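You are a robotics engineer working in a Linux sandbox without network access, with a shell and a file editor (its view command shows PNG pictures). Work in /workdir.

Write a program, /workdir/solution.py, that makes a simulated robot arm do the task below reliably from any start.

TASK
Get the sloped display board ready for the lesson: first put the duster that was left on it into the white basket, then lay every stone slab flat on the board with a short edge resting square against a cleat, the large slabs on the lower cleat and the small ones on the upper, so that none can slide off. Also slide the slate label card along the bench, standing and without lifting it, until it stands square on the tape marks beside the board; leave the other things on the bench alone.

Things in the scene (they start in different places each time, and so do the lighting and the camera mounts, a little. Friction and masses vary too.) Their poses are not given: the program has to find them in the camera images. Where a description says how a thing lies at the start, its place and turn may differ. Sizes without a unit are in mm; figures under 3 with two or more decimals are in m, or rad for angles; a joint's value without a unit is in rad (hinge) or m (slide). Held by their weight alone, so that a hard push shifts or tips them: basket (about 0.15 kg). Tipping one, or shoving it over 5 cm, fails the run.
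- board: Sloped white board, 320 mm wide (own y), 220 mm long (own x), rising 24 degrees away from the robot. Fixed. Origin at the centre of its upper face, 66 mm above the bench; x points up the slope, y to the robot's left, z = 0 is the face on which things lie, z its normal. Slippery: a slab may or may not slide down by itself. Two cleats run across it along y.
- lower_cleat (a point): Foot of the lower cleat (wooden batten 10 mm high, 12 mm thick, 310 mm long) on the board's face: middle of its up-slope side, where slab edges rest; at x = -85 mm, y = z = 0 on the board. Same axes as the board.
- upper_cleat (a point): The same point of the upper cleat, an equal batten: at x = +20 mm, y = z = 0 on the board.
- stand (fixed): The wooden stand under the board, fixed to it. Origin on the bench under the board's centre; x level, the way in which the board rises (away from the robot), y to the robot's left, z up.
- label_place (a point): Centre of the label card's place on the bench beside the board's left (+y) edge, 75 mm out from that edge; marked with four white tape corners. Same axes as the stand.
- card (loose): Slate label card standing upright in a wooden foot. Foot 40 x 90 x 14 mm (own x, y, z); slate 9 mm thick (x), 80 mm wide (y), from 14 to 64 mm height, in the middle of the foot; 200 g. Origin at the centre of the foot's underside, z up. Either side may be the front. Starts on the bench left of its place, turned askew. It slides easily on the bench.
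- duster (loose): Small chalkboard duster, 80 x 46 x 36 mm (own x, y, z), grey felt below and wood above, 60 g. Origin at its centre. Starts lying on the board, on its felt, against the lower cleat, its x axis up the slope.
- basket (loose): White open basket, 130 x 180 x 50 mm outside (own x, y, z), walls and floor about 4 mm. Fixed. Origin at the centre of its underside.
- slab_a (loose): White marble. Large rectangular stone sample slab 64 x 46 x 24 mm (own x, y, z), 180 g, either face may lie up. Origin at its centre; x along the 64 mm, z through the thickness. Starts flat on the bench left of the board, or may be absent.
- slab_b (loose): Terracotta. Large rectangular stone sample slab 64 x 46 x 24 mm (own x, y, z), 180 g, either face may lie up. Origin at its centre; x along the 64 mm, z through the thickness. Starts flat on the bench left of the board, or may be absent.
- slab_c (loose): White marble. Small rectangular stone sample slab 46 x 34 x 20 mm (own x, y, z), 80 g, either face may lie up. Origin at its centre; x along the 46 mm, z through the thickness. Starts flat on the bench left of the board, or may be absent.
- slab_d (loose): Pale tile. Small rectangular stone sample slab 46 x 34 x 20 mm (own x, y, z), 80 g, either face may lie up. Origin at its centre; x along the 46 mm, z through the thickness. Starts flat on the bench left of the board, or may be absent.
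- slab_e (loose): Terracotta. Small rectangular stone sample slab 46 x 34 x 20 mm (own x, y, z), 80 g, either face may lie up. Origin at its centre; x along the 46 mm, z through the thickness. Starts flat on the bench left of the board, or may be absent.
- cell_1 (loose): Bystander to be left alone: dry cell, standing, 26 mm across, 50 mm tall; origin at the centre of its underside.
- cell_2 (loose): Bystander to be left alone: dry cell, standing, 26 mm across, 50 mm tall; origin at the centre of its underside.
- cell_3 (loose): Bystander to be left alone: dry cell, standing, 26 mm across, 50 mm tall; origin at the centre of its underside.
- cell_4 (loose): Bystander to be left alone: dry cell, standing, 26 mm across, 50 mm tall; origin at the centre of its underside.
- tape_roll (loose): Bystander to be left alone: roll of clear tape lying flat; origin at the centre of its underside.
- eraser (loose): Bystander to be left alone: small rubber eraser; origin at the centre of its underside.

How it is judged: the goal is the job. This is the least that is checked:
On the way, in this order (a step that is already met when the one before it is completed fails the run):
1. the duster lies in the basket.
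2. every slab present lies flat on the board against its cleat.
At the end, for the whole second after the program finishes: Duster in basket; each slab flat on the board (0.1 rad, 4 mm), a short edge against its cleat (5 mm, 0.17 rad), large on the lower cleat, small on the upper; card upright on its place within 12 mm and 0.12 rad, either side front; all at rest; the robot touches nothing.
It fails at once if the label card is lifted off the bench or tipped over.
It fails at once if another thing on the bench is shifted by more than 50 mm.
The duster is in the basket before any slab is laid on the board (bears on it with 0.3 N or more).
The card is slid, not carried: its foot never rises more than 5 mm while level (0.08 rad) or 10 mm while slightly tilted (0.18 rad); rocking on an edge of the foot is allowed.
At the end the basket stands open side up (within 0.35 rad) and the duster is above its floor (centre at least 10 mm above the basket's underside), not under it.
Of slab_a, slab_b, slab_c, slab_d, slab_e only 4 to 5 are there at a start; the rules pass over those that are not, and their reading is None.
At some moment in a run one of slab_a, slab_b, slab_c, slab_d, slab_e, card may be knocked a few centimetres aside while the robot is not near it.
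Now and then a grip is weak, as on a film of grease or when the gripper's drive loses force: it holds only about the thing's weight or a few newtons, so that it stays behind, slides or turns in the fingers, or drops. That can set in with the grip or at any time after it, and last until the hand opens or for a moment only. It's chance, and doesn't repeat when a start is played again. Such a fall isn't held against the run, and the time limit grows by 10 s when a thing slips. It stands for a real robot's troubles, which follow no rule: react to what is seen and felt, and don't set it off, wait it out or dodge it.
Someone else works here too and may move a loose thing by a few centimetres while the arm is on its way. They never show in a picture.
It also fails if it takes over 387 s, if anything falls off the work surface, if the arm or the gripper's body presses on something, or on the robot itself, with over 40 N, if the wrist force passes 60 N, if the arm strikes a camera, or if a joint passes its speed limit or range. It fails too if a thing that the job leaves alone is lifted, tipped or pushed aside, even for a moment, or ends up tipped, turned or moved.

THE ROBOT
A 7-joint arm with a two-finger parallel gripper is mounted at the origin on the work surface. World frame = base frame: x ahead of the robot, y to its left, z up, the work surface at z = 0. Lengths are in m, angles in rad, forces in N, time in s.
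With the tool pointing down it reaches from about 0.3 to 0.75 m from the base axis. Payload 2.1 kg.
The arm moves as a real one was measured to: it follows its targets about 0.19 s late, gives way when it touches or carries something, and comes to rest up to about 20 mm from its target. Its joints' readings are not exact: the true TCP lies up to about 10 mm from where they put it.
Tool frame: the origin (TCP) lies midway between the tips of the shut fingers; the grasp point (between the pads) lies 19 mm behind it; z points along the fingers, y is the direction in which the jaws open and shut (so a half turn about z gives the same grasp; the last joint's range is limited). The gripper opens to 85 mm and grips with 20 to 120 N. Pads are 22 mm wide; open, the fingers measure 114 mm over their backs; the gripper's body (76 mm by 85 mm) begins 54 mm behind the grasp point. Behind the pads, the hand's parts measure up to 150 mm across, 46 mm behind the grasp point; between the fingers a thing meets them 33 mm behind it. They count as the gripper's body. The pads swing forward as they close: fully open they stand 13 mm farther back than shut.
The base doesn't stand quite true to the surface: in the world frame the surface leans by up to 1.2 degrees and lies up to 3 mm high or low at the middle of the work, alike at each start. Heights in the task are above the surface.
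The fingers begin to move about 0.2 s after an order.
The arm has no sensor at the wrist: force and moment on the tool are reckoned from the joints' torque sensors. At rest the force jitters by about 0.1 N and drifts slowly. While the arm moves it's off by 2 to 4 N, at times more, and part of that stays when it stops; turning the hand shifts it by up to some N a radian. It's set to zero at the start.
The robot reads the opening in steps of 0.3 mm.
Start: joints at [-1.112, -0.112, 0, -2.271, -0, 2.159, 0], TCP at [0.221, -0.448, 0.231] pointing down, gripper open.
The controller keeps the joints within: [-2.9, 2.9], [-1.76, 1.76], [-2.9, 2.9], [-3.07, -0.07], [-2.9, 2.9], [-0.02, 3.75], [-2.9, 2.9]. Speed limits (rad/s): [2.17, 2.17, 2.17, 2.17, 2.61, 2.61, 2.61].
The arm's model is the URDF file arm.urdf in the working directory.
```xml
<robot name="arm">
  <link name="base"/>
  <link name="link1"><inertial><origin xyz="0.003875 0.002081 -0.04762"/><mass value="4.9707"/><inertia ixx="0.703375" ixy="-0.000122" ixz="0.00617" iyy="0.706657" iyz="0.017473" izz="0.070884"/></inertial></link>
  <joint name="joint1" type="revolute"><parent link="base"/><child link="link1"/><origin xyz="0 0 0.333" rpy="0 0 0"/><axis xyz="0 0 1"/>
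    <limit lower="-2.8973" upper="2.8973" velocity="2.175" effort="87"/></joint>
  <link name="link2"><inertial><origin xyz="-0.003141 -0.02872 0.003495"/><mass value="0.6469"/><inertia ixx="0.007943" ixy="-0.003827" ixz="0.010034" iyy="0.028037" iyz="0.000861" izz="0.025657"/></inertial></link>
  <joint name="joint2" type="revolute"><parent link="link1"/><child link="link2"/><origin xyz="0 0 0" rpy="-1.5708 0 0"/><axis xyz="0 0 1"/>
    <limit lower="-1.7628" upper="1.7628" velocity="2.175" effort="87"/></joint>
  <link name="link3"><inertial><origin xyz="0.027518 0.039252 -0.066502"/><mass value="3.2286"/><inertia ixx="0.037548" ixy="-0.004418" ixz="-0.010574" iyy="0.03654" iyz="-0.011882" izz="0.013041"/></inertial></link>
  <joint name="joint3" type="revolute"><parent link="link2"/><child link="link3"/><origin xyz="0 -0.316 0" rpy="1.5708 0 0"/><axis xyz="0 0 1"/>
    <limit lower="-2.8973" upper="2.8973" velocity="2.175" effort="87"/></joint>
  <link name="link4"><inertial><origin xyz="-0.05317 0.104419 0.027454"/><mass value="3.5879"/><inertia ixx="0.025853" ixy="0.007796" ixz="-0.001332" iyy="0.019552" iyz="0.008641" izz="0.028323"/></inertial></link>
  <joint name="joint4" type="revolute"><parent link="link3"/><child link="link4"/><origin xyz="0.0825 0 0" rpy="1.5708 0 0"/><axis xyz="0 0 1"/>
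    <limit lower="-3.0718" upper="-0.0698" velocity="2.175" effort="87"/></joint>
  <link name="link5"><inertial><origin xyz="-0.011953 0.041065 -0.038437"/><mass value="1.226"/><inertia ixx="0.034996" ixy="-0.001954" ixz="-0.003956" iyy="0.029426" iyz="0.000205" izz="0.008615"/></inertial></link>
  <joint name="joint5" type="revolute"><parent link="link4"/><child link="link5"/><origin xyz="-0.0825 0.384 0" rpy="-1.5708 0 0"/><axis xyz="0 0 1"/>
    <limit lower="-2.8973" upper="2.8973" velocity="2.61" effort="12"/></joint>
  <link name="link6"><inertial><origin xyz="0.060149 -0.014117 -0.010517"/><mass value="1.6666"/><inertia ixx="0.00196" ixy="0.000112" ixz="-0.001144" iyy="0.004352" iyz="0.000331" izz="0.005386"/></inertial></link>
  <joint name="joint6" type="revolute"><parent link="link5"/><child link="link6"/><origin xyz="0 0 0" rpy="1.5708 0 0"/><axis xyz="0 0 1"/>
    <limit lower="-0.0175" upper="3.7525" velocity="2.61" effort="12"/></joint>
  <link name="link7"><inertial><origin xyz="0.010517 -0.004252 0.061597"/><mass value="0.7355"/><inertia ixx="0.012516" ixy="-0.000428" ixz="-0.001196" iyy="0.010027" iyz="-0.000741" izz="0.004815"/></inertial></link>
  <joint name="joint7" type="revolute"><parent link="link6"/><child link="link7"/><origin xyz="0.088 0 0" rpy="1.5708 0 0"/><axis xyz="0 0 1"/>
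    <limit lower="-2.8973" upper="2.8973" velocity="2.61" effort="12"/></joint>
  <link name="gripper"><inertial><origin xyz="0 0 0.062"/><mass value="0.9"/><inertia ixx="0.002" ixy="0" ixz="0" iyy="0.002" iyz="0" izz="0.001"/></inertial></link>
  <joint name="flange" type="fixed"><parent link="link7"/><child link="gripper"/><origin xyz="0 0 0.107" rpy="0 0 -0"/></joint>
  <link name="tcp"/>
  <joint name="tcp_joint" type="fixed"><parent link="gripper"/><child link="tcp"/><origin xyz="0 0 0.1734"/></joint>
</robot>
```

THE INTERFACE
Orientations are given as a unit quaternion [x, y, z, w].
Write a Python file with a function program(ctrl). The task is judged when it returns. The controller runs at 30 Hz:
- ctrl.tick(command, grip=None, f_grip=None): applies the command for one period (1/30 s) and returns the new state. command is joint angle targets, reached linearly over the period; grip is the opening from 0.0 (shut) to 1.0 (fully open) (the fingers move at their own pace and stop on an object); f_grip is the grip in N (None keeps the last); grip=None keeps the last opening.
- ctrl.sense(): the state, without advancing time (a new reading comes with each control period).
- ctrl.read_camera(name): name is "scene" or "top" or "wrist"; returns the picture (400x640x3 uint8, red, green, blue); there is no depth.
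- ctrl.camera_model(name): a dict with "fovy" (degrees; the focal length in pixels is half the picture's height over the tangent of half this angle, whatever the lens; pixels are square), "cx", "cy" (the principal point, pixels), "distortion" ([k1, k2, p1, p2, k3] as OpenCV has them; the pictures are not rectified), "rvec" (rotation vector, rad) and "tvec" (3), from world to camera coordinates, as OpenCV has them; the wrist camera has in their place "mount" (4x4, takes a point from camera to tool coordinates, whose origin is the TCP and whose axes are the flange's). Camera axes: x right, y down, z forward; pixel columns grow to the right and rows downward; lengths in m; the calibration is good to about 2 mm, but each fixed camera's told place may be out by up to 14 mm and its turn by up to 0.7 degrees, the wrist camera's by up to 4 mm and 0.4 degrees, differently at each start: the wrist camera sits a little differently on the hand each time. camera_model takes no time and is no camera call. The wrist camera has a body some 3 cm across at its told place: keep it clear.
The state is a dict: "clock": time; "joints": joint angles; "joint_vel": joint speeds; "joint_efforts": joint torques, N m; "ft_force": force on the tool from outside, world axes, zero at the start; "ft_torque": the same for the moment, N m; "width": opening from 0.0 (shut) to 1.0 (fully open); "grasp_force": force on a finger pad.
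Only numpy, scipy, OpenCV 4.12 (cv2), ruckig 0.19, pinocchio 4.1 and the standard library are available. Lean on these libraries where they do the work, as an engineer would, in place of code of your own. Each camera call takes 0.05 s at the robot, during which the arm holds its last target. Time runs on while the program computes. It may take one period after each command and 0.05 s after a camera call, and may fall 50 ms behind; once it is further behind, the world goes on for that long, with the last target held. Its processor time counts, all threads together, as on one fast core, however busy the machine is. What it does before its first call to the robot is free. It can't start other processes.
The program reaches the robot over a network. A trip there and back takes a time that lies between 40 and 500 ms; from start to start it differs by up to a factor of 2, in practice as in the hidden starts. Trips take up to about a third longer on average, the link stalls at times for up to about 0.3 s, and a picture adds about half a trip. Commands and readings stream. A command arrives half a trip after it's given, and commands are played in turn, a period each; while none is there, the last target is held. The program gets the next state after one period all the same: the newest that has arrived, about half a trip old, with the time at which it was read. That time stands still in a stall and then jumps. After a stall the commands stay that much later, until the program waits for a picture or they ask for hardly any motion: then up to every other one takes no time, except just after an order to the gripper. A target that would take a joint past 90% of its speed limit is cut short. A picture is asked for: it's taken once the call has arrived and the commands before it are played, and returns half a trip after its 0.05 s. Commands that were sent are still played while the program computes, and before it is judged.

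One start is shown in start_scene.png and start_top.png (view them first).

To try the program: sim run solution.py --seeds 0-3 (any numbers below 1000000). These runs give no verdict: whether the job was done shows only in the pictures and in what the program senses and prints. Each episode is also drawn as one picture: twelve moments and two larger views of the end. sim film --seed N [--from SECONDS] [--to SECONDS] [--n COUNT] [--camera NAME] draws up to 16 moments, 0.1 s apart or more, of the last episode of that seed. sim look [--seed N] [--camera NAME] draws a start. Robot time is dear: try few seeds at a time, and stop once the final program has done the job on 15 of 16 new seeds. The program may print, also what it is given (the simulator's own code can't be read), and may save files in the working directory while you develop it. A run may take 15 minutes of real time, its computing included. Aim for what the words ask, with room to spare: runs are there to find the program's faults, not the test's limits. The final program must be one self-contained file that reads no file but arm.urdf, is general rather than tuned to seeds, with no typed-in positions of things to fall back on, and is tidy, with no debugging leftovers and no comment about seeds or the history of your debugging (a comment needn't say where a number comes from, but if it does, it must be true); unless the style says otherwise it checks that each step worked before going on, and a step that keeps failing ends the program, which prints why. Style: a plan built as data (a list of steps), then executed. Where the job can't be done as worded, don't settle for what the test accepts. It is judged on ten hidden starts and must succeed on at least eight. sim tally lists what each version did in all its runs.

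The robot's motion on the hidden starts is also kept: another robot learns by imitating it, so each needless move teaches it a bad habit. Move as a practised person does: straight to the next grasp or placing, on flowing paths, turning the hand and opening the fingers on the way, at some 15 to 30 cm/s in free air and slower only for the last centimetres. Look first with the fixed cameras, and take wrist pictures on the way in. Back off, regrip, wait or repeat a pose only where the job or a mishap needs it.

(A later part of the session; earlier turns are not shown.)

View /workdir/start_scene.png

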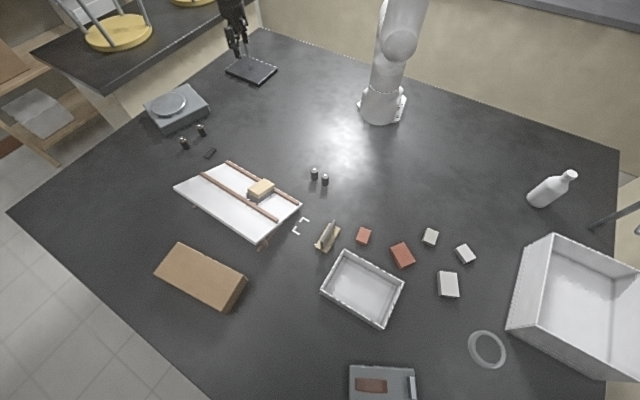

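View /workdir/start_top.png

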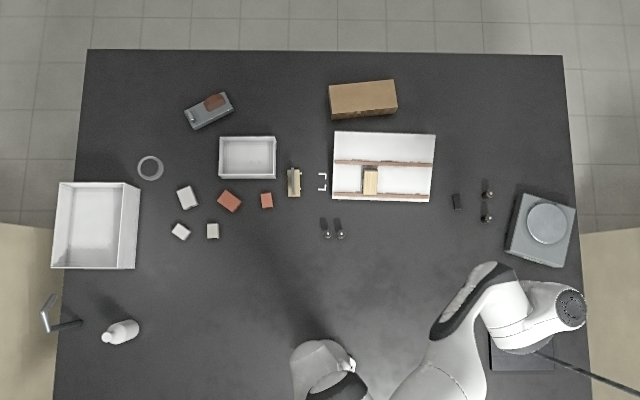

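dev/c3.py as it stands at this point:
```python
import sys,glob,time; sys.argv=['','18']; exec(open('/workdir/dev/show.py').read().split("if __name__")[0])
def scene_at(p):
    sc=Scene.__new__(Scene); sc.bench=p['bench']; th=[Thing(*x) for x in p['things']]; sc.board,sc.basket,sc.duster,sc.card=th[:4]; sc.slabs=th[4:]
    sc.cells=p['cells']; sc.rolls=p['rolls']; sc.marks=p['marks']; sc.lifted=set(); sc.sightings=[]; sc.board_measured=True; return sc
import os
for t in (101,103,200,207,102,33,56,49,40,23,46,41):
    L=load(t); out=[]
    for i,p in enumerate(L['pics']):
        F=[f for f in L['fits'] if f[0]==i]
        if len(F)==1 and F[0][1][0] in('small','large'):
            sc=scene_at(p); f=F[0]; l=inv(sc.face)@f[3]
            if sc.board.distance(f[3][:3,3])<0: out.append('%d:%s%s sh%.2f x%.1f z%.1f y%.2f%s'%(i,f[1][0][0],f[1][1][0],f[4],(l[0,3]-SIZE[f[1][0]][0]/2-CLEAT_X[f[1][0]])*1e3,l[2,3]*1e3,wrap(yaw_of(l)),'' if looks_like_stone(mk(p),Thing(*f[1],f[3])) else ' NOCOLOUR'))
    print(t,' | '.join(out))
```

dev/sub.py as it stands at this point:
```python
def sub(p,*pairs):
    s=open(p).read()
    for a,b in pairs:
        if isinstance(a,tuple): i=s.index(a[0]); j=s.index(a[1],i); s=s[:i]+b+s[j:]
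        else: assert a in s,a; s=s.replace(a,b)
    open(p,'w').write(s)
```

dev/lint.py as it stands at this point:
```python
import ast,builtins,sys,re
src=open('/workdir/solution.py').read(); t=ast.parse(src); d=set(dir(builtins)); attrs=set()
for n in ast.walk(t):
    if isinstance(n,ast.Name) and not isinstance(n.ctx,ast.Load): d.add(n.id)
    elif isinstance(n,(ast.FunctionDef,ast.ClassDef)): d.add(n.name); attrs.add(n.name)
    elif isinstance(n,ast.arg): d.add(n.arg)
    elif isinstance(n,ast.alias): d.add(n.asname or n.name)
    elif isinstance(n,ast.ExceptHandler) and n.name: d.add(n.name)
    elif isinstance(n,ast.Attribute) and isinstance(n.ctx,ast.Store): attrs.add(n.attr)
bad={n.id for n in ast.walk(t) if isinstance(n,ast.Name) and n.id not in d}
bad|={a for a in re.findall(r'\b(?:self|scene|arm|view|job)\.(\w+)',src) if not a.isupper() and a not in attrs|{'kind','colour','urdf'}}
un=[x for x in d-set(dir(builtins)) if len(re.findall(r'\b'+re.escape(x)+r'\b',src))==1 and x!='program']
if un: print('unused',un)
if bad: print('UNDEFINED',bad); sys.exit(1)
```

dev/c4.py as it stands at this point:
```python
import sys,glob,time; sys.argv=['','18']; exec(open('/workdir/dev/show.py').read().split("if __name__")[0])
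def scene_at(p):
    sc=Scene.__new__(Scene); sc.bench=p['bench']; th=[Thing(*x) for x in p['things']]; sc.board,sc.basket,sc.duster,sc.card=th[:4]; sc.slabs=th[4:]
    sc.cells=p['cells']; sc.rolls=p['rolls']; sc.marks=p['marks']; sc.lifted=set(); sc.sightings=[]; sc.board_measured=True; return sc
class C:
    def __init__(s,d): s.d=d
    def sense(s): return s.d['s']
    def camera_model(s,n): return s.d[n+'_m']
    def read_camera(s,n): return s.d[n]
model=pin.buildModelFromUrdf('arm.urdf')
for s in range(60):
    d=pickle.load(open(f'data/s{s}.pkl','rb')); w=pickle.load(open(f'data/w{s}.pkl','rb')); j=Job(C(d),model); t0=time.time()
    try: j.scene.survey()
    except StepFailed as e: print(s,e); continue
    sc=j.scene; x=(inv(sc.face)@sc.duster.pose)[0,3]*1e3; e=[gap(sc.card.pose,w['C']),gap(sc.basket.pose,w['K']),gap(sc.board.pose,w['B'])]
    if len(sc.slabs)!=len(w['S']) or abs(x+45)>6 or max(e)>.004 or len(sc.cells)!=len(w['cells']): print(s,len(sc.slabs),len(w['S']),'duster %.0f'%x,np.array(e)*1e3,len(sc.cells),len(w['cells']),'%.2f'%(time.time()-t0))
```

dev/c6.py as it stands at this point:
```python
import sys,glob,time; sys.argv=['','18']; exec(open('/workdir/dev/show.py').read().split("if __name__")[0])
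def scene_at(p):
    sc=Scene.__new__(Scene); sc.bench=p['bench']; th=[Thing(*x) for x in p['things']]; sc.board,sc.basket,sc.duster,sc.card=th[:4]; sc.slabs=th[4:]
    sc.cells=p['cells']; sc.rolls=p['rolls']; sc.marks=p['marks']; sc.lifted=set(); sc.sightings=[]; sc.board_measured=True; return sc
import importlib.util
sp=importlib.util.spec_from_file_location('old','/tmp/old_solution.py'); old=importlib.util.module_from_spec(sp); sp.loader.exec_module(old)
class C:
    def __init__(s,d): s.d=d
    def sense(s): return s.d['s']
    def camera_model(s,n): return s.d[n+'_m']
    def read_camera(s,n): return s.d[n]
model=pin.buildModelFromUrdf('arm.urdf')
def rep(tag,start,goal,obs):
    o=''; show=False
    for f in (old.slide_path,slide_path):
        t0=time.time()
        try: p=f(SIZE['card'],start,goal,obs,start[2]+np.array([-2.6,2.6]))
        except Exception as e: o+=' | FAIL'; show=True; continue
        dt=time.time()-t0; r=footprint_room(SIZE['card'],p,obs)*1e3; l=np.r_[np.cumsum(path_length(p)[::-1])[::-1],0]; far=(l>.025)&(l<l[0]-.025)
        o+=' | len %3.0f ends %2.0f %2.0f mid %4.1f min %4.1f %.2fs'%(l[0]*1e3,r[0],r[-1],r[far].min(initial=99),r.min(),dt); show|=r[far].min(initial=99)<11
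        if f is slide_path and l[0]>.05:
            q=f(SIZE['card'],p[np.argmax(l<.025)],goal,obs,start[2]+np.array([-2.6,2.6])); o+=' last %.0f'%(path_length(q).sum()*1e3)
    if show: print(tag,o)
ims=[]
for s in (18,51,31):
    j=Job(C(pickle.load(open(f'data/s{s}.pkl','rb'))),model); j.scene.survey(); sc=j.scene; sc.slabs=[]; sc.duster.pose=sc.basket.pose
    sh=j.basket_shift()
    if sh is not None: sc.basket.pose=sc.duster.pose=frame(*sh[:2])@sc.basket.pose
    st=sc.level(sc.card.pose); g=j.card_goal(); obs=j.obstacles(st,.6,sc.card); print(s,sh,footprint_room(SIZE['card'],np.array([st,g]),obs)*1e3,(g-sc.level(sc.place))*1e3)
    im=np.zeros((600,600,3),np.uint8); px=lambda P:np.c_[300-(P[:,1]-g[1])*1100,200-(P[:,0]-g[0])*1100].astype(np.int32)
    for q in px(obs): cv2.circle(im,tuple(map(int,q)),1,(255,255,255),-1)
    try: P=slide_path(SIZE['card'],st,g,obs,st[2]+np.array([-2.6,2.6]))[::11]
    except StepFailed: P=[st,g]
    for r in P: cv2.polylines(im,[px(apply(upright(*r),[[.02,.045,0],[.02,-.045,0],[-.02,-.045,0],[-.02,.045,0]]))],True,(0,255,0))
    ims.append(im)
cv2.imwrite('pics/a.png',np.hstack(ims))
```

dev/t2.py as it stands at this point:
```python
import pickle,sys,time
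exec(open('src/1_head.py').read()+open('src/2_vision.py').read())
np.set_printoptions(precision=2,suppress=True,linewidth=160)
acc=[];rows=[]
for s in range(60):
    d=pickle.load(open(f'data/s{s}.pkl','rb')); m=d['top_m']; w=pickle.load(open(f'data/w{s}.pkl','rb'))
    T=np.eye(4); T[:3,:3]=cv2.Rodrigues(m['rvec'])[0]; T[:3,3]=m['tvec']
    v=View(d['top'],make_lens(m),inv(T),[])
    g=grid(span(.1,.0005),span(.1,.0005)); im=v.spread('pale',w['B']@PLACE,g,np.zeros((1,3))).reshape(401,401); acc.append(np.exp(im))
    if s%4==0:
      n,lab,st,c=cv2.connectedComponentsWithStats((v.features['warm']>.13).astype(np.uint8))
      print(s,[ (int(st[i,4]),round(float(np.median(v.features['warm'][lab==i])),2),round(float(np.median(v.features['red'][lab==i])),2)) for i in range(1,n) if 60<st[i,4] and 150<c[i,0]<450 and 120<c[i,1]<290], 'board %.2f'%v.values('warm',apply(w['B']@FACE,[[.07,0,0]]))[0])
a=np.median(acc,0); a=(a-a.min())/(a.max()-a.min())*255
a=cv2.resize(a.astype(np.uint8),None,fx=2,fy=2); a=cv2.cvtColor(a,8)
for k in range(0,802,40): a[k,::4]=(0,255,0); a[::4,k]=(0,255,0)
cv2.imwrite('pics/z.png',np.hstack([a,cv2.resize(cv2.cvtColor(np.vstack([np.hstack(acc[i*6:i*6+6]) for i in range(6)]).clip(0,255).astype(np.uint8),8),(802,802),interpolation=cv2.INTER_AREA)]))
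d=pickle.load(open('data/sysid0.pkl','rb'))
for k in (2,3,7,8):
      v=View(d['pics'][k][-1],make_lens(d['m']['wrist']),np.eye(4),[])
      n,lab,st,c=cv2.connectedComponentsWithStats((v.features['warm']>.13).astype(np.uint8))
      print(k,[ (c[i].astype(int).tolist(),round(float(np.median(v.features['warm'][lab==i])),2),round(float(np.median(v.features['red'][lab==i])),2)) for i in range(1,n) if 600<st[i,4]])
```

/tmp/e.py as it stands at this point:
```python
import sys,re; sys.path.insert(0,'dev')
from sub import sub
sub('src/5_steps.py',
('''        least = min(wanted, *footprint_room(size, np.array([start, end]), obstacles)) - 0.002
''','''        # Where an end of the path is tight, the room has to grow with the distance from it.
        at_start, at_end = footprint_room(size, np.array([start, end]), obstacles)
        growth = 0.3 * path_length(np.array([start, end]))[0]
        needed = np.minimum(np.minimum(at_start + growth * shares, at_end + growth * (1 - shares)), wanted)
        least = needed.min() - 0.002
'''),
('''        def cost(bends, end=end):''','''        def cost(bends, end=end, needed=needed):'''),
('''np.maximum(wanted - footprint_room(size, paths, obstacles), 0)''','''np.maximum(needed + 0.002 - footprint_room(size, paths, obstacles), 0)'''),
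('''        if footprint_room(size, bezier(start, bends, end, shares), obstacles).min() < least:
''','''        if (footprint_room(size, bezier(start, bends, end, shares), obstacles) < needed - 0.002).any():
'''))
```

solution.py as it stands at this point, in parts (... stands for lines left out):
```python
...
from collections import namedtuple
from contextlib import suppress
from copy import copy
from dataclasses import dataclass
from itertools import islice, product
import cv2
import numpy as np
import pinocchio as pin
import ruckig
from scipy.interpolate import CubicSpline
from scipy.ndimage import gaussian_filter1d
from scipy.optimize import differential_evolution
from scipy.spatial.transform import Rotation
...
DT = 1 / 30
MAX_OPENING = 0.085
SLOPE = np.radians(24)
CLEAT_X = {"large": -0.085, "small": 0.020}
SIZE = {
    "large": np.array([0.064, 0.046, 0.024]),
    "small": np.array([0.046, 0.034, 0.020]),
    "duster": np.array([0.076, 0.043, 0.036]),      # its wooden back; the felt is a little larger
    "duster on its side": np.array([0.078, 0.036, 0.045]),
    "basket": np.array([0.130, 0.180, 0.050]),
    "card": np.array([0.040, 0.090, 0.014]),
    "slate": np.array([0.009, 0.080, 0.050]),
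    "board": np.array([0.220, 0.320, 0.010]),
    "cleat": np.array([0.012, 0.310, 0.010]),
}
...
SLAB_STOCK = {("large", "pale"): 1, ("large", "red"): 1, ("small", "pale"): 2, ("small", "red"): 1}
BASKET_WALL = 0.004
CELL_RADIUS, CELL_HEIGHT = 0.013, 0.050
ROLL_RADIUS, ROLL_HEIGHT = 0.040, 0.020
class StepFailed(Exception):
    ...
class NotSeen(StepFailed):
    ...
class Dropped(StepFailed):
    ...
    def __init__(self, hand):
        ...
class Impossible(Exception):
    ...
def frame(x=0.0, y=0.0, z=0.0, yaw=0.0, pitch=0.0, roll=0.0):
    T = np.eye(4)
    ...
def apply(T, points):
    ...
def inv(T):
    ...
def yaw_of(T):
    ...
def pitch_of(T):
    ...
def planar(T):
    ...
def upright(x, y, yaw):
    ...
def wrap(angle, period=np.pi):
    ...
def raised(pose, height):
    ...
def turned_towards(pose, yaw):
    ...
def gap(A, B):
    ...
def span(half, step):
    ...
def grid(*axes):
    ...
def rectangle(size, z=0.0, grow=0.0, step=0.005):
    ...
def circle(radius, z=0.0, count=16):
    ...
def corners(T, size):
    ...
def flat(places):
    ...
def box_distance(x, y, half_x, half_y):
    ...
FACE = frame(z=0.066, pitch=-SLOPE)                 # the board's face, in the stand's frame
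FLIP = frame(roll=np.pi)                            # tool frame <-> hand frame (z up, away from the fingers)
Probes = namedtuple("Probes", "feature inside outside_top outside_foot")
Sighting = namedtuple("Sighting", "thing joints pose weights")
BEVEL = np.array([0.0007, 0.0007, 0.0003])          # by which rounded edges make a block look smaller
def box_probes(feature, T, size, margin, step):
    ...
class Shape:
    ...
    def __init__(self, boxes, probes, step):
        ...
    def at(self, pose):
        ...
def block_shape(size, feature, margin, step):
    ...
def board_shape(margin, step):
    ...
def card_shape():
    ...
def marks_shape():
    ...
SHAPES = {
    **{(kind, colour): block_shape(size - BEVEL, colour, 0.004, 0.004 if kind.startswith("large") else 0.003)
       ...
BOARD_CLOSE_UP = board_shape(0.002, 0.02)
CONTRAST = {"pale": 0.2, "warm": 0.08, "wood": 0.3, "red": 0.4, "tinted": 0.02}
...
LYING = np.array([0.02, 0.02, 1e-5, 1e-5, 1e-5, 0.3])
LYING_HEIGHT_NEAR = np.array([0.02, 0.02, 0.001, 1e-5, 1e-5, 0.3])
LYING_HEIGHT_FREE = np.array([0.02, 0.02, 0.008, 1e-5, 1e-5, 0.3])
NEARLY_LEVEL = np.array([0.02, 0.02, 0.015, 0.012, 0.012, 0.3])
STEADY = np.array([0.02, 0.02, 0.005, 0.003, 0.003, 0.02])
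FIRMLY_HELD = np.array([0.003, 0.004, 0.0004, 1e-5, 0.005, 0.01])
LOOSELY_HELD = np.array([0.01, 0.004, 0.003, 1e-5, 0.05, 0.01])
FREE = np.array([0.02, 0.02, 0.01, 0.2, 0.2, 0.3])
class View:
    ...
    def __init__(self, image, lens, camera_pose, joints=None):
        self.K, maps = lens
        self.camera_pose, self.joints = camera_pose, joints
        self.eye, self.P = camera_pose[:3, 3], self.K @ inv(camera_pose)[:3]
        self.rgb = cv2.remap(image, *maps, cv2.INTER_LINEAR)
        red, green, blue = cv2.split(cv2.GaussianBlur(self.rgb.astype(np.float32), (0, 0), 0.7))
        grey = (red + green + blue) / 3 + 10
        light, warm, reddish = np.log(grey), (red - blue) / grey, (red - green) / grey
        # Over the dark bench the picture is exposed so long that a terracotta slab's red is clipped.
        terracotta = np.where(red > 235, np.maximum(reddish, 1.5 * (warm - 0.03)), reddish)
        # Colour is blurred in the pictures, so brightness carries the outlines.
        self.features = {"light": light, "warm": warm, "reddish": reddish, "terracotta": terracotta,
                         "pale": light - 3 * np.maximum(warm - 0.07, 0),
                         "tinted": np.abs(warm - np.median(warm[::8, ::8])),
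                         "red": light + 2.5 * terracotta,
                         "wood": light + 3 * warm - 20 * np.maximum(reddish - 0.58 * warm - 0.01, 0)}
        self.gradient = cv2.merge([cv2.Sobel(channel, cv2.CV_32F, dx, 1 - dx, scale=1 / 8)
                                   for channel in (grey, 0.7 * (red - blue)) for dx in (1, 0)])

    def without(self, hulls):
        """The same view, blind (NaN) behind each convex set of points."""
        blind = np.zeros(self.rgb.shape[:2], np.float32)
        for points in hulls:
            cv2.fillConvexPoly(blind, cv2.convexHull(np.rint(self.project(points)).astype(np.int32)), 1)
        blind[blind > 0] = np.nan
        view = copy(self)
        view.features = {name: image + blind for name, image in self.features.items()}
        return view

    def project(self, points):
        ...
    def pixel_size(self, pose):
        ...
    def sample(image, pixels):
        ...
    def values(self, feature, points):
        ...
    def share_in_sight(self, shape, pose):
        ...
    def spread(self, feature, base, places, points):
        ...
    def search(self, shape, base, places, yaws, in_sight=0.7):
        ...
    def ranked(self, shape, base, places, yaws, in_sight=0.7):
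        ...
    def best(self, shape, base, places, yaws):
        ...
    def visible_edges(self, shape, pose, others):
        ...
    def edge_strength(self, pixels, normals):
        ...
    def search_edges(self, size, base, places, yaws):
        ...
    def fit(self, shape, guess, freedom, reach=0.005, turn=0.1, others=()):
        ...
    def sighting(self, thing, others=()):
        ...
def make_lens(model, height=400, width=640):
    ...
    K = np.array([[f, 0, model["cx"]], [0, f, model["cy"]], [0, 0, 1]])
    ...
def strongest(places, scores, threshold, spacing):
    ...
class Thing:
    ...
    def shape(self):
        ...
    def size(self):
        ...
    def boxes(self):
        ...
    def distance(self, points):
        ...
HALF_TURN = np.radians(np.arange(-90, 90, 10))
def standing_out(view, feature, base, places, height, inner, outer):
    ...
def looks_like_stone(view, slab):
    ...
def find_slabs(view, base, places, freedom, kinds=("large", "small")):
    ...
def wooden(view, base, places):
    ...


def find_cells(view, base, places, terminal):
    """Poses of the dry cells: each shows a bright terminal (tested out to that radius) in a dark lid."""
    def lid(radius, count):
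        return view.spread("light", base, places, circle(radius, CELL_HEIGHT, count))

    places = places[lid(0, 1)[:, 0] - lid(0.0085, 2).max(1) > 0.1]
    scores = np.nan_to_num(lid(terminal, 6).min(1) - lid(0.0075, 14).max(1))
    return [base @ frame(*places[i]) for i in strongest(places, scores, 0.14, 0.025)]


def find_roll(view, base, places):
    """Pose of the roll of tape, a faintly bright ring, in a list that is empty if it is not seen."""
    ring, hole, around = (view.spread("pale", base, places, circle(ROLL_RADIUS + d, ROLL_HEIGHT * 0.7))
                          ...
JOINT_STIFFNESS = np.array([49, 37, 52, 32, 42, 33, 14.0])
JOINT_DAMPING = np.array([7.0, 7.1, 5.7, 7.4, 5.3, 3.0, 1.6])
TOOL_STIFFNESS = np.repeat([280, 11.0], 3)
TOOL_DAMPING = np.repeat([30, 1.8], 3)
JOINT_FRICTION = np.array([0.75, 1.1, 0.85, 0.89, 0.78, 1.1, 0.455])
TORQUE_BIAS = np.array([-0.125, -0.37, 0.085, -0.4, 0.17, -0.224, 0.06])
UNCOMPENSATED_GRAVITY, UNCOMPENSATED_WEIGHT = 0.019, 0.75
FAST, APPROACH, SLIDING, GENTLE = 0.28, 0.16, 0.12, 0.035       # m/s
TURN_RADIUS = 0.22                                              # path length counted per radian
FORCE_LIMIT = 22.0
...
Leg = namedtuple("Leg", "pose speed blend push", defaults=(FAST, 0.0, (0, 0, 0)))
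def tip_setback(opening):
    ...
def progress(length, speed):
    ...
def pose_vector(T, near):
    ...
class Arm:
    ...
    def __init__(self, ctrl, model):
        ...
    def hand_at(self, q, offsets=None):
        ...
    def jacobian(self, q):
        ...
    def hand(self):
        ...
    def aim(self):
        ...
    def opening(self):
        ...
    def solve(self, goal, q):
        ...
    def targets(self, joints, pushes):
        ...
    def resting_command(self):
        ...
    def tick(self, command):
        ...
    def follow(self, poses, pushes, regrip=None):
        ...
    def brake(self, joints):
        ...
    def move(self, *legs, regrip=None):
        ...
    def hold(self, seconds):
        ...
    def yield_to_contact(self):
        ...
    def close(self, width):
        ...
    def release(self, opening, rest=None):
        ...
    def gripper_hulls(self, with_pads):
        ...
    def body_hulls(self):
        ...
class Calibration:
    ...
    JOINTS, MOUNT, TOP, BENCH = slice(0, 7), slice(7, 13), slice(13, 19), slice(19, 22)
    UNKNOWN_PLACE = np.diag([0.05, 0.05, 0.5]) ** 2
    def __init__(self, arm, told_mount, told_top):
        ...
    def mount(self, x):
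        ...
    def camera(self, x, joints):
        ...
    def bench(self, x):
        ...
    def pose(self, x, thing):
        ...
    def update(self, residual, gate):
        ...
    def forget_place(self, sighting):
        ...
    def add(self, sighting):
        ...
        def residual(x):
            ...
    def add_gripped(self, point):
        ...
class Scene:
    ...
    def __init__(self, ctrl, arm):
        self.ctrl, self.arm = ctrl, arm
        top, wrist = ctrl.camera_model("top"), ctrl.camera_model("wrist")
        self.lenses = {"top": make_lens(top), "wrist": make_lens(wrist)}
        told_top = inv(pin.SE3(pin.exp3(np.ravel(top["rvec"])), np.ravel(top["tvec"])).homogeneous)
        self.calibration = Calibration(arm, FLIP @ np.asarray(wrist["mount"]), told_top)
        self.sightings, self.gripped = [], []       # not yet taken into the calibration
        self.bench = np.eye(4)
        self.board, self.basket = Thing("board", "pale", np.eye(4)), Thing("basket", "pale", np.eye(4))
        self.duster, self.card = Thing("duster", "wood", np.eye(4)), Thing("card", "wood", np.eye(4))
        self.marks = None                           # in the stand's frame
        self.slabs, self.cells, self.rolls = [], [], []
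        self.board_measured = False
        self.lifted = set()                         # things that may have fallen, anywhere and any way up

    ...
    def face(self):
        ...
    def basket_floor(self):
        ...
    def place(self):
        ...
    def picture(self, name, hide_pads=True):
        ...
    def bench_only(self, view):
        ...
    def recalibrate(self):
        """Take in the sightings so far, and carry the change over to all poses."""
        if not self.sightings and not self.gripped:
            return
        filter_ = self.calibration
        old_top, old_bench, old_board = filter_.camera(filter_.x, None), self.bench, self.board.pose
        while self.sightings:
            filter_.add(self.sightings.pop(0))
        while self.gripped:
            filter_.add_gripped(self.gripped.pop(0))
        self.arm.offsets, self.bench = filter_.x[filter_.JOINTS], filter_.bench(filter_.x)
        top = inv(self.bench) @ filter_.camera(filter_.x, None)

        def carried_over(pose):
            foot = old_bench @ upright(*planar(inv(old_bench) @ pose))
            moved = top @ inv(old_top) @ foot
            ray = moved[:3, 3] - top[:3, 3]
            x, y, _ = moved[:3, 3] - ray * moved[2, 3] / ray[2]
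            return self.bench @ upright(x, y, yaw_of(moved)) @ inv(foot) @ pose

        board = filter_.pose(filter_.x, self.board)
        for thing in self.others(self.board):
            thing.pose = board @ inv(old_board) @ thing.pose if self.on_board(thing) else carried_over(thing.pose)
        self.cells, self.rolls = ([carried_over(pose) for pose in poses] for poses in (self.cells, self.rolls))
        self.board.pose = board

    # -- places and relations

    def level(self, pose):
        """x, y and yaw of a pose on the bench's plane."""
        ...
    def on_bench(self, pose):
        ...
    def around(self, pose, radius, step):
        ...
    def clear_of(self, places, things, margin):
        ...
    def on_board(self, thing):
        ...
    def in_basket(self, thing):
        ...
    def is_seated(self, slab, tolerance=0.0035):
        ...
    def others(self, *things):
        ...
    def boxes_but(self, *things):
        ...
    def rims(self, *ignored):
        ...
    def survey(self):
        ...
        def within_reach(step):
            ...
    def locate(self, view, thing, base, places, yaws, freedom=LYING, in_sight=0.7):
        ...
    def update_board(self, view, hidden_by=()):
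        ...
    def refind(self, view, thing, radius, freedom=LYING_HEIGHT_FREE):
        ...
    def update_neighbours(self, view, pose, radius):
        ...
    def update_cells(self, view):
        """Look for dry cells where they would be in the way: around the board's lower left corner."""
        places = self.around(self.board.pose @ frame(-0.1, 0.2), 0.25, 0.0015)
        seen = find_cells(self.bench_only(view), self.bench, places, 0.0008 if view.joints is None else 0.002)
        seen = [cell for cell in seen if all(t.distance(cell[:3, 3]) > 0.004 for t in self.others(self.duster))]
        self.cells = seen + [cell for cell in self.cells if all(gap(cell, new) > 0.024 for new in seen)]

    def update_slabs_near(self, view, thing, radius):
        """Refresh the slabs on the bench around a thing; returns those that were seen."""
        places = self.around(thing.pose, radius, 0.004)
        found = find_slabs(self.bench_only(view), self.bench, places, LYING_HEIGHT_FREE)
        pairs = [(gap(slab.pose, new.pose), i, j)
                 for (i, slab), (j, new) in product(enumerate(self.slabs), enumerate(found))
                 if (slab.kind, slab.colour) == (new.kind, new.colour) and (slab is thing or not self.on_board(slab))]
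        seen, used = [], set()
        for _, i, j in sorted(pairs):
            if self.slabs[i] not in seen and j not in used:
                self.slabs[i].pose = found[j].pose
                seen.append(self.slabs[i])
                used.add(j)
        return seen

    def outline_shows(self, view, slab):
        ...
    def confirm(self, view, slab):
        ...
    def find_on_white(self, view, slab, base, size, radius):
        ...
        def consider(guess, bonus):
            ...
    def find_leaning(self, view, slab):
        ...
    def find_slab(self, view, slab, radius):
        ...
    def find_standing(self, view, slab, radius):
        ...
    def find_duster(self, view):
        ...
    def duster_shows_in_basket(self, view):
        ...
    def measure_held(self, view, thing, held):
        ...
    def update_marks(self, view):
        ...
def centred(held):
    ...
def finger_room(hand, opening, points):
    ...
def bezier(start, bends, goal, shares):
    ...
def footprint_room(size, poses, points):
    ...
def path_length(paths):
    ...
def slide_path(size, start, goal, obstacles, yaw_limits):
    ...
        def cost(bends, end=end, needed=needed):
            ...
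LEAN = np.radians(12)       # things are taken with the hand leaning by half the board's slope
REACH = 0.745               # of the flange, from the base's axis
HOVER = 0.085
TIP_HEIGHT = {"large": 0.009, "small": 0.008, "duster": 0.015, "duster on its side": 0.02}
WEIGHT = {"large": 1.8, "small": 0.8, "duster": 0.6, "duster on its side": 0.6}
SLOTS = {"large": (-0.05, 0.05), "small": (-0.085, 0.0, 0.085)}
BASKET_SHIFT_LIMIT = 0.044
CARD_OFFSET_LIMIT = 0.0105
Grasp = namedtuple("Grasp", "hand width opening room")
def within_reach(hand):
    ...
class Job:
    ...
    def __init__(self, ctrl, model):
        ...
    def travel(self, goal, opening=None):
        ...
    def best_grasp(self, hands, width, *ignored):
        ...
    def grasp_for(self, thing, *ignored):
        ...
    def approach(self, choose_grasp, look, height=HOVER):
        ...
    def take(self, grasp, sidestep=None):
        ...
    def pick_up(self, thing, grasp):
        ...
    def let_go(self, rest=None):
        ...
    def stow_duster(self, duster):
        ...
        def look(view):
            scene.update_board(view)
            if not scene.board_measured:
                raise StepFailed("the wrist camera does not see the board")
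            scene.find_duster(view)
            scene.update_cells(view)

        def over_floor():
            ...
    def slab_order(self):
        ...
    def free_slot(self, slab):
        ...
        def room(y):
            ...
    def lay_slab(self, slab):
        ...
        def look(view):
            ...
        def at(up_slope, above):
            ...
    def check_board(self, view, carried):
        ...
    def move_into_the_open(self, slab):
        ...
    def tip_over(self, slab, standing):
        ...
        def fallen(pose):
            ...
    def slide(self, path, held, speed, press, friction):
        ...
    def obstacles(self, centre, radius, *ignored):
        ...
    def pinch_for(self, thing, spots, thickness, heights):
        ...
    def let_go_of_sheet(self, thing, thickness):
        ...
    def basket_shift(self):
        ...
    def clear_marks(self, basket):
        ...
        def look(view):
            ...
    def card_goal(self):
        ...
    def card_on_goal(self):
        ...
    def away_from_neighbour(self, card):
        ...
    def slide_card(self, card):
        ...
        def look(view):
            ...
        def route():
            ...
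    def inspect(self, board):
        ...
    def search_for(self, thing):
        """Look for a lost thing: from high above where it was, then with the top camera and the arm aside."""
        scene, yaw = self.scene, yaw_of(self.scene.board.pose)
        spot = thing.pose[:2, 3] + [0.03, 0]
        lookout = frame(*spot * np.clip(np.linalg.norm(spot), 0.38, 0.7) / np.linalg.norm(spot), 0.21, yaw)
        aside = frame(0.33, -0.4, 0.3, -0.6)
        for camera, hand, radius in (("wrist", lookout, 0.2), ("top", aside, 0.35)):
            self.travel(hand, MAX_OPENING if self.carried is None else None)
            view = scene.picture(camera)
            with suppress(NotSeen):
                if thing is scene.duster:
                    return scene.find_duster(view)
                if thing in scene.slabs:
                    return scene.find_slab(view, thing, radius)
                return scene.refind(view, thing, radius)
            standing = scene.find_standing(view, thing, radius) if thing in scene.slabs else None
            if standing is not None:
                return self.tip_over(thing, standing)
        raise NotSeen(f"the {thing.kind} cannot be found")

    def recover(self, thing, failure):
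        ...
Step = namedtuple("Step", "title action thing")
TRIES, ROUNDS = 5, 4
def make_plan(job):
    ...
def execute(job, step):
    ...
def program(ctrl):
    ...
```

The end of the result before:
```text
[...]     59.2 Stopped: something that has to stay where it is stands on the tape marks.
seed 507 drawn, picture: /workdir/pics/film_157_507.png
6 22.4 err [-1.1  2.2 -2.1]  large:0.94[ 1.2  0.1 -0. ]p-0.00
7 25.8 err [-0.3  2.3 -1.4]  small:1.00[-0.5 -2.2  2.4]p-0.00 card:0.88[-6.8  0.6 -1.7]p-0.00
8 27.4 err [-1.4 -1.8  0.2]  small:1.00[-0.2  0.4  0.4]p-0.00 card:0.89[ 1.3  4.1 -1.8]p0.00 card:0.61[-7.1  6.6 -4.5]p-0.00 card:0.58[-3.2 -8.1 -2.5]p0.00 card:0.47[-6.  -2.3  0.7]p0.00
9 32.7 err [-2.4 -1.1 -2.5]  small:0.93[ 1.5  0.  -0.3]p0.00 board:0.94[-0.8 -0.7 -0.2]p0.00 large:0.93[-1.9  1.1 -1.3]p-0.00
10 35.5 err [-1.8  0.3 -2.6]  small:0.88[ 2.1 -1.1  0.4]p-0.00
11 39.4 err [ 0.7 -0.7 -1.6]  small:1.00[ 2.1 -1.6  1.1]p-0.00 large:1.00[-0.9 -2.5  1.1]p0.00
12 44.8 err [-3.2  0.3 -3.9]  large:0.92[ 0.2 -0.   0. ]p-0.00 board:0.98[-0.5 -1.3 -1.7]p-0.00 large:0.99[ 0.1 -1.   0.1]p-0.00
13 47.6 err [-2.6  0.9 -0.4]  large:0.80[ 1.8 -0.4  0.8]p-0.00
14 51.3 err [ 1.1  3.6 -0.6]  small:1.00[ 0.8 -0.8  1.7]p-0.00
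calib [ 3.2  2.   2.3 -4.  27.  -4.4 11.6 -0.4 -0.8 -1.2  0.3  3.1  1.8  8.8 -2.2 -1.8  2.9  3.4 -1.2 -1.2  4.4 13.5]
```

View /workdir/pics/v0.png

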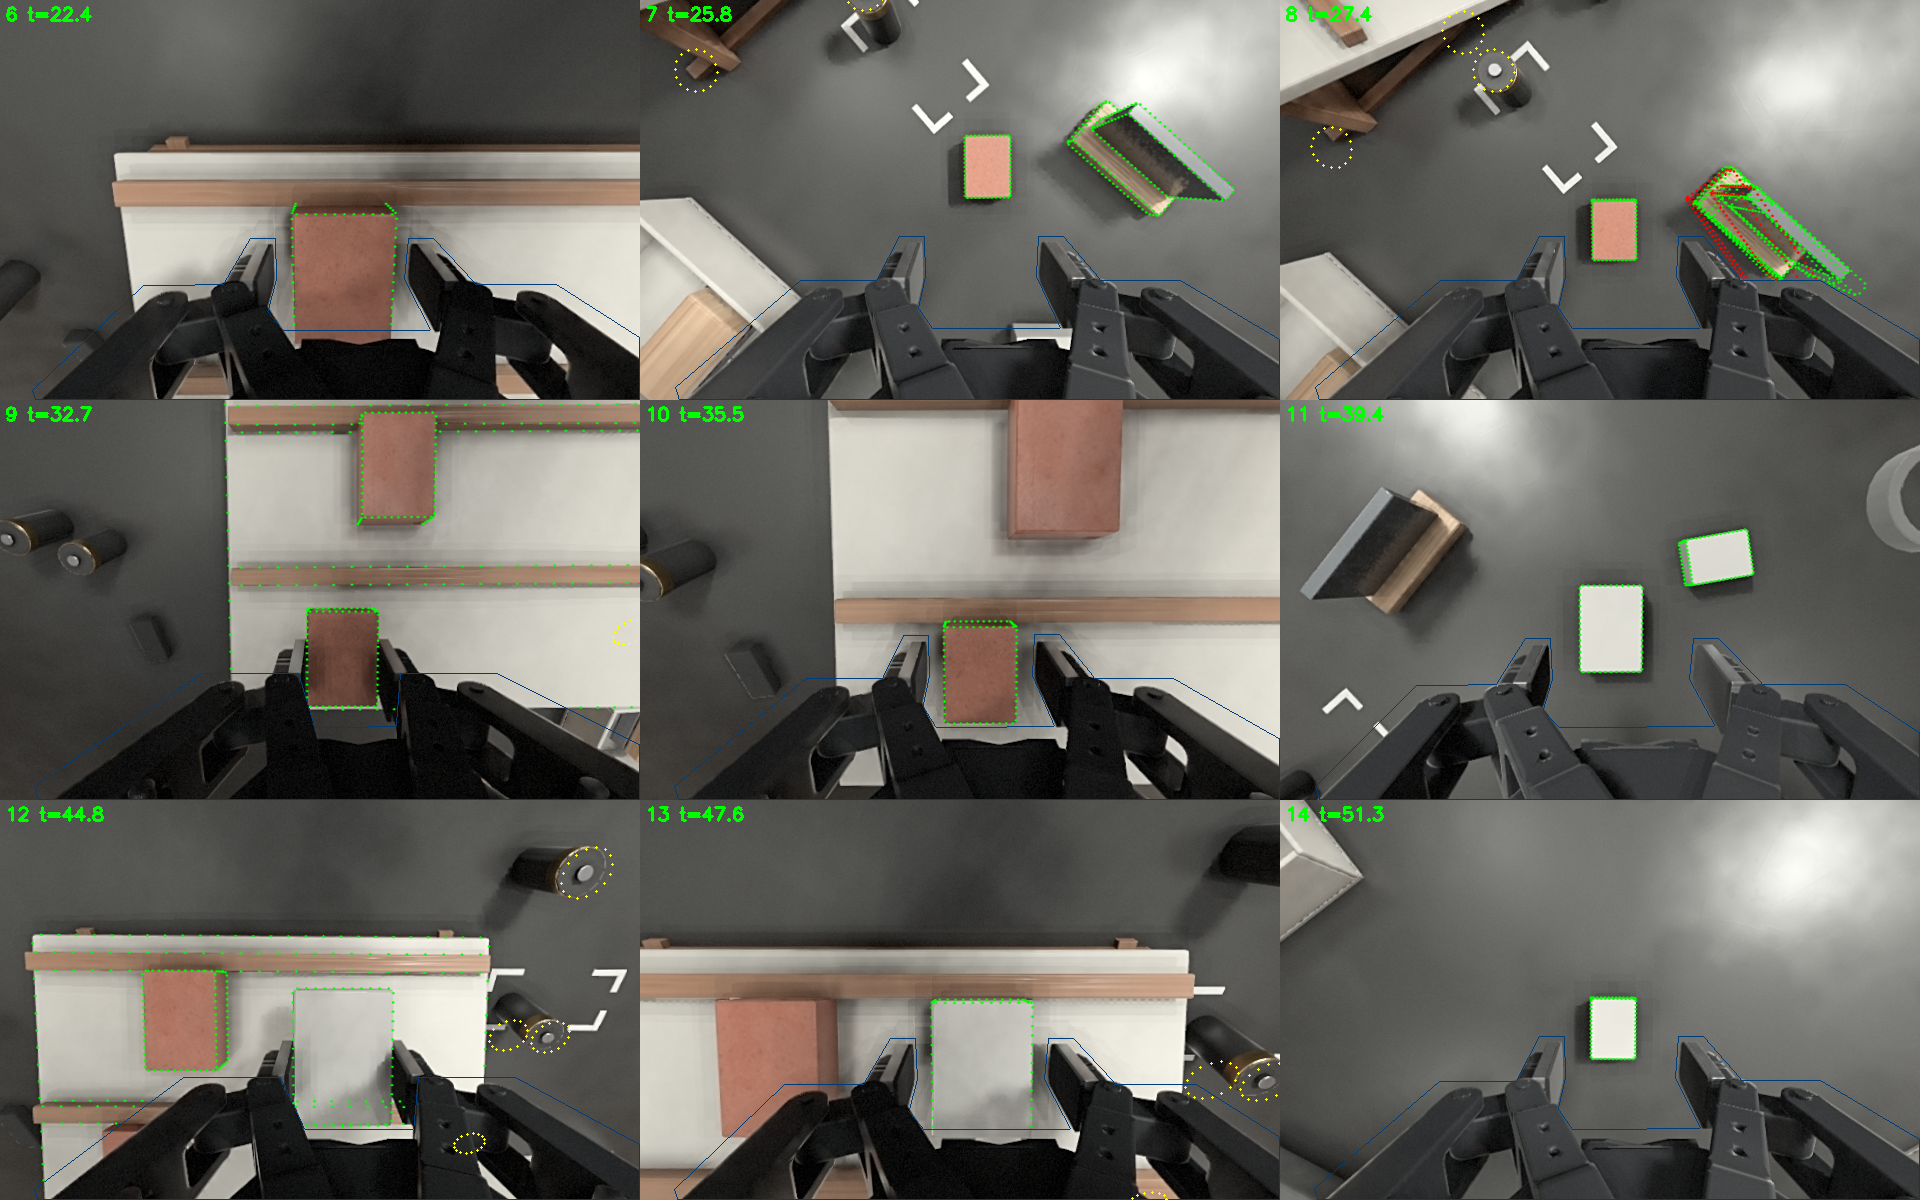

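```bash
cd /workdir; cat dev/c1.py - > dev/c3.py <<'E'
import os
for t in [507,400,51,203,310,101,103,200,207,102,33,56,49,40,18,23,46,41,50,58,27,19,17,21,1,2,4,5,6,8,9,10,11,12,13,14]:
    L=load(t); p=L['pics'][-1]; sc=scene_at(p)
    if p['marks'] is None: continue
    P=sc.place; out=[]
    for c in p['cells']:
        # first picture in which it is listed
        k=[i for i,q in enumerate(L['pics']) if any(gap(c,d)<.012 for d in q['cells'])][0]-1; v=mk(L['pics'][k]); q=[d for d in L['pics'][k+1]['cells'] if gap(c,d)<.012][0]
        w=v.values('warm',apply(q,circle(.002,.05,6))).mean()
        out.append('(%.0f,%.0f p%d w%.2f)'%(*planar(inv(P)@c)[:2]*1e3,k,w))
    if len(out)>2: print(t,*out)
E
python3 dev/c3.py
```

```text
507 (5,-30 p1 w0.06) (118,-62 p7 w0.39) (4,-60 p1 w0.23) (-102,-48 p1 wnan)
101 (-61,14 p0 w0.01) (-25,47 p0 w0.02) (-39,-7 p1 w0.02)
21 (-82,12 p1 w0.03) (-94,-30 p0 w0.02) (114,-67 p7 w0.37) (-106,-57 p1 w0.15)
2 (-92,15 p0 w0.02) (-65,53 p0 w0.01) (-77,32 p1 w0.08) (-103,-6 p1 w0.14)
12 (-110,-83 p0 w0.02) (-113,-109 p1 w0.39) (-144,-104 p0 w0.01)
14 (-107,-21 p0 w0.01) (-108,-45 p1 w0.30) (-144,-31 p0 w0.00)
```

```bash
cd /workdir; cat dev/c1.py - > dev/c3.py <<'E'
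rows=[];crops=[]
for t in [507,400,51,203,310,101,103,200,207,102,33,56,49,40,18,23,46,41,50,58,27,19,17,21,1,2,4,5,6,8,9,10,11,12,13,14]:
    L=load(t); det=[]
    for i,p in enumerate(L['pics']):
        if p['n']!='wrist' or p['marks'] is None: continue
        sc=scene_at(p); v=sc.bench_only(mk(p)); places=sc.around(sc.board.pose@frame(-.1,.2),.25,.0015)
        for c in find_cells(v,sc.bench,places,.002):
            if not all(x.distance(c[:3,3])>.004 for x in sc.others(sc.duster)): continue
            val=lambda f,r,n:v.values(f,apply(c,circle(r,.05,n)))
            det.append((planar(inv(sc.place)@c)[:2]*1e3,i,val('light',.002,6).min()-val('light',.0075,14).max(),val('warm',.002,6).mean(),val('light',.003,10).min()-val('light',.0075,14).max(),np.ptp(val('light',.0075,14)),v.project(apply(c,[0,0,.05]))))
    top=[planar(inv(scene_at(L['pics'][1]).place)@c)[:2]*1e3 for c in L['pics'][1]['cells']]
    for d in det:
        n=sum(np.linalg.norm(d[0]-e[0])<7 for e in det)+sum(np.linalg.norm(d[0]-e)<9 for e in top); rows.append((n>1,)+d[2:6])
        if n==1 or d[2]<.3:
            im=cv2.getRectSubPix(L['pics'][d[1]]['rgb'],(60,60),tuple(map(float,d[6])))[:,:,::-1]; im=cv2.resize(im,None,fx=3,fy=3); cv2.putText(im,'%d n%d %.2f w%.2f'%(t,n,d[2],d[3]),(2,14),0,.5,(0,255,0)); cv2.putText(im,'%.2f p%.2f'%d[4:6],(2,174),0,.5,(0,255,0)); crops.append(im)
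R=np.array(rows); np.set_printoptions(precision=2); print(len(R),(R[:,0]==1).sum()); print(np.nanpercentile(R[R[:,0]==1],[0,2,10,50,90,98,100],axis=0))
crops=crops[:50]; crops+=[crops[0]*0]*(-len(crops)%10); cv2.imwrite('pics/a.png',np.vstack([np.hstack(crops[i:i+10]) for i in range(0,len(crops),10)]))
E
python3 dev/c3.py
```

View /workdir/pics/a.png

```text
163 123
[[ 1.    0.2  -0.04 -0.75  0.05]
 [ 1.    0.27 -0.03 -0.31  0.06]
 [ 1.    0.45 -0.02 -0.09  0.08]
 [ 1.    0.65 -0.    0.4   0.18]
 [ 1.    0.73  0.02  0.61  0.48]
 [ 1.    0.81  0.02  0.71  0.77]
 [ 1.    0.87  0.05  0.76  0.9 ]]
```

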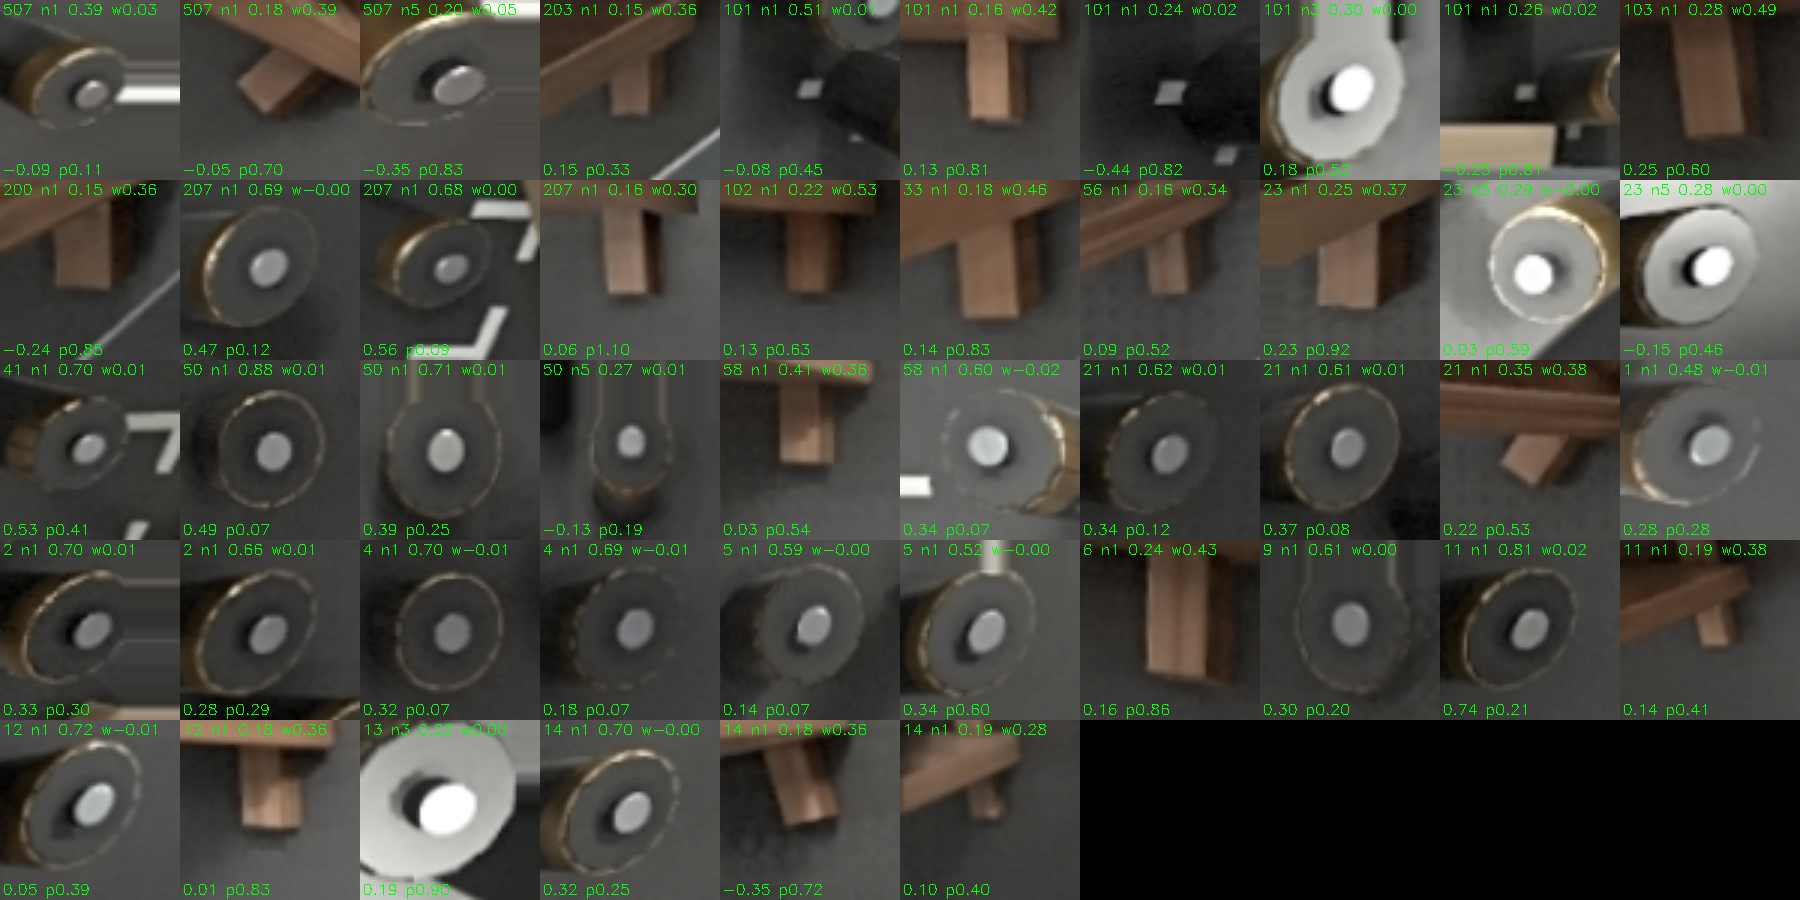

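```bash
cd /workdir; cat > /tmp/e.py <<'E'
import sys,re; sys.path.insert(0,'dev')
from sub import sub
sub('src/2_vision.py',
('''        self.camera_pose, self.joints = camera_pose, joints
        self.eye, self.P = camera_pose[:3, 3], self.K @ inv(camera_pose)[:3]
''','''        self.joints = joints
        self.set_pose(camera_pose)
'''),
('''    def without(self''','''    def set_pose(self, camera_pose):
        self.camera_pose, self.eye, self.P = camera_pose, camera_pose[:3, 3], self.K @ inv(camera_pose)[:3]

    def without(self'''),
('''    places = places[lid(0, 1)[:, 0] - lid(0.0085, 2).max(1) > 0.1]
''','''    places = places[lid(0, 1)[:, 0] - lid(0.0085, 2).max(1) > 0.1]
    places = places[view.spread("warm", base, places, circle(0, CELL_HEIGHT, 1))[:, 0] < 0.2]
'''),
("each shows a bright terminal (tested out to that radius)","each shows a bright grey terminal (tested out to that radius)"))
sub('src/4_scene.py',
('''        self.cells = seen + [''','''        if view.joints is not None and self.marks is not None:
            seen = [cell for cell in seen if not self.in_line_with_tape(view, apply(cell, [0, 0, CELL_HEIGHT]))]
        self.cells = seen + ['''),
('''    def update_slabs_near''','''    def in_line_with_tape(self, view, point):
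        """Whether a bright spot seen at the point may be a bit of the tape marks behind it."""
        eye, point = apply(inv(self.place), [view.eye, point])
        x, y, _ = np.abs(eye + (point - eye) * eye[2] / (eye[2] - point[2]))
        return abs(box_distance(x, y, 0.0265, 0.0525)) < 0.006 and x > 0.005 and y > 0.026

    def update_slabs_near'''),
('''        self.bench = np.eye(4)
''','''        self.cell_views = []                        # to be searched for cells once the cameras agree
        self.bench = np.eye(4)
'''),
('''        self.board.pose = board
''','''        self.board.pose = board
        while self.cell_views:
            view = self.cell_views.pop(0)
            view.set_pose(filter_.camera(filter_.x, view.joints))
            self.update_cells(view)
'''))
sub('src/5_steps.py',
('''            scene.find_duster(view)
            scene.update_cells(view)
''','''            scene.find_duster(view)
            scene.cell_views.append(view)
'''))
E
python3 /tmp/e.py; cat src/[1-5]_*.py > solution.py; python3 dev/lint.py; awk 'length>120{print FNR": "length}' solution.py; sed -i 's/!= *len(w\[.cells.\])/<len(w["cells"])/' dev/c4.py; python3 dev/c4.py | awk '$2!=$3 || $(NF-2)<$(NF-1)'
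cat dev/c1.py - > dev/c7.py <<'E'
# replay the cell bookkeeping on logged pictures
for t in [507,400,51,203,310,101,103,200,207,102,33,56,49,40,18,23,46,41,50,58,27,19,17,21,1,2,4,5,6,8,9,10,11,12,13,14]:
    L=load(t); k=[i for i,p in enumerate(L['pics']) if i>1 and not np.allclose(p['x'][:22],L['pics'][1]['x'][:22])][0]; p=L['pics'][k]; sc=scene_at(p)
    d=pickle.load(open('data/s0.pkl','rb')); sc.cells=[]; v=mk(L['pics'][1])
    # the first wrist picture, re-posed by the board's correction
    fit=[f[3] for f in L['fits'] if f[0]==1 and f[1][0]=='board'][-1]; v.set_pose(sc.board.pose@inv(fit)@v.camera_pose); sc.update_cells(v); n1=len(sc.cells)
    for i,q in enumerate(L['pics'][k:],k):
        if q['n']=='wrist':
            s2=scene_at(q); s2.cells=sc.cells; s2.update_cells(mk(q)); sc=s2
    print(t,n1,*['(%.0f,%.0f)'%tuple(planar(inv(sc.place)@c)[:2]*1e3) for c in sc.cells],end=' | ')
E
python3 dev/c7.py
```

```text
507 1 (5,-32) (-104,-50) | 400 0 (-42,-9) (-25,46) | 51 0 (-39,70) (-108,-1) | 203 0 (-225,-107) (-195,-183) | 310 0 (-85,-31) (-48,-10) | 101 2 (-24,44) (-61,11) | 103 0 (-30,-4) | 200 0 | 207 2 (-105,-89) (-22,-17) | 102 0 (-114,-145) (-124,-100) | 33 1 (-127,-150) | 56 0 (-167,-47) (-186,1) | 49 0 (-38,-17) | 40 0 | 18 0 (-175,-228) | 23 0 (-153,-78) | 46 0 (-169,-50) (-209,-3) | 41 1 (-33,-23) | 50 2 (-100,-158) (-133,-195) | 58 0 (-27,33) | 27 0 | 19 0 (-151,30) (-182,-58) | 17 0 (-85,20) (-115,71) | 21 2 (-84,12) (-96,-34) | 1 0 (-165,49) | 2 2 (-64,47) (-91,10) | 4 2 (-106,-200) (-120,-146) | 5 2 (-102,-182) (-116,-122) | 6 2 (-111,-169) (-104,-112) | 8 2 (-37,-26) (-107,-47) | 9 1 (-107,-166) (-112,-104) | 10 0 (-146,-94) (-176,-161) | 11 1 (-117,23) | 12 1 (-110,-83) | 13 0 (-114,-0) | 14 1 (-107,-21) |
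```

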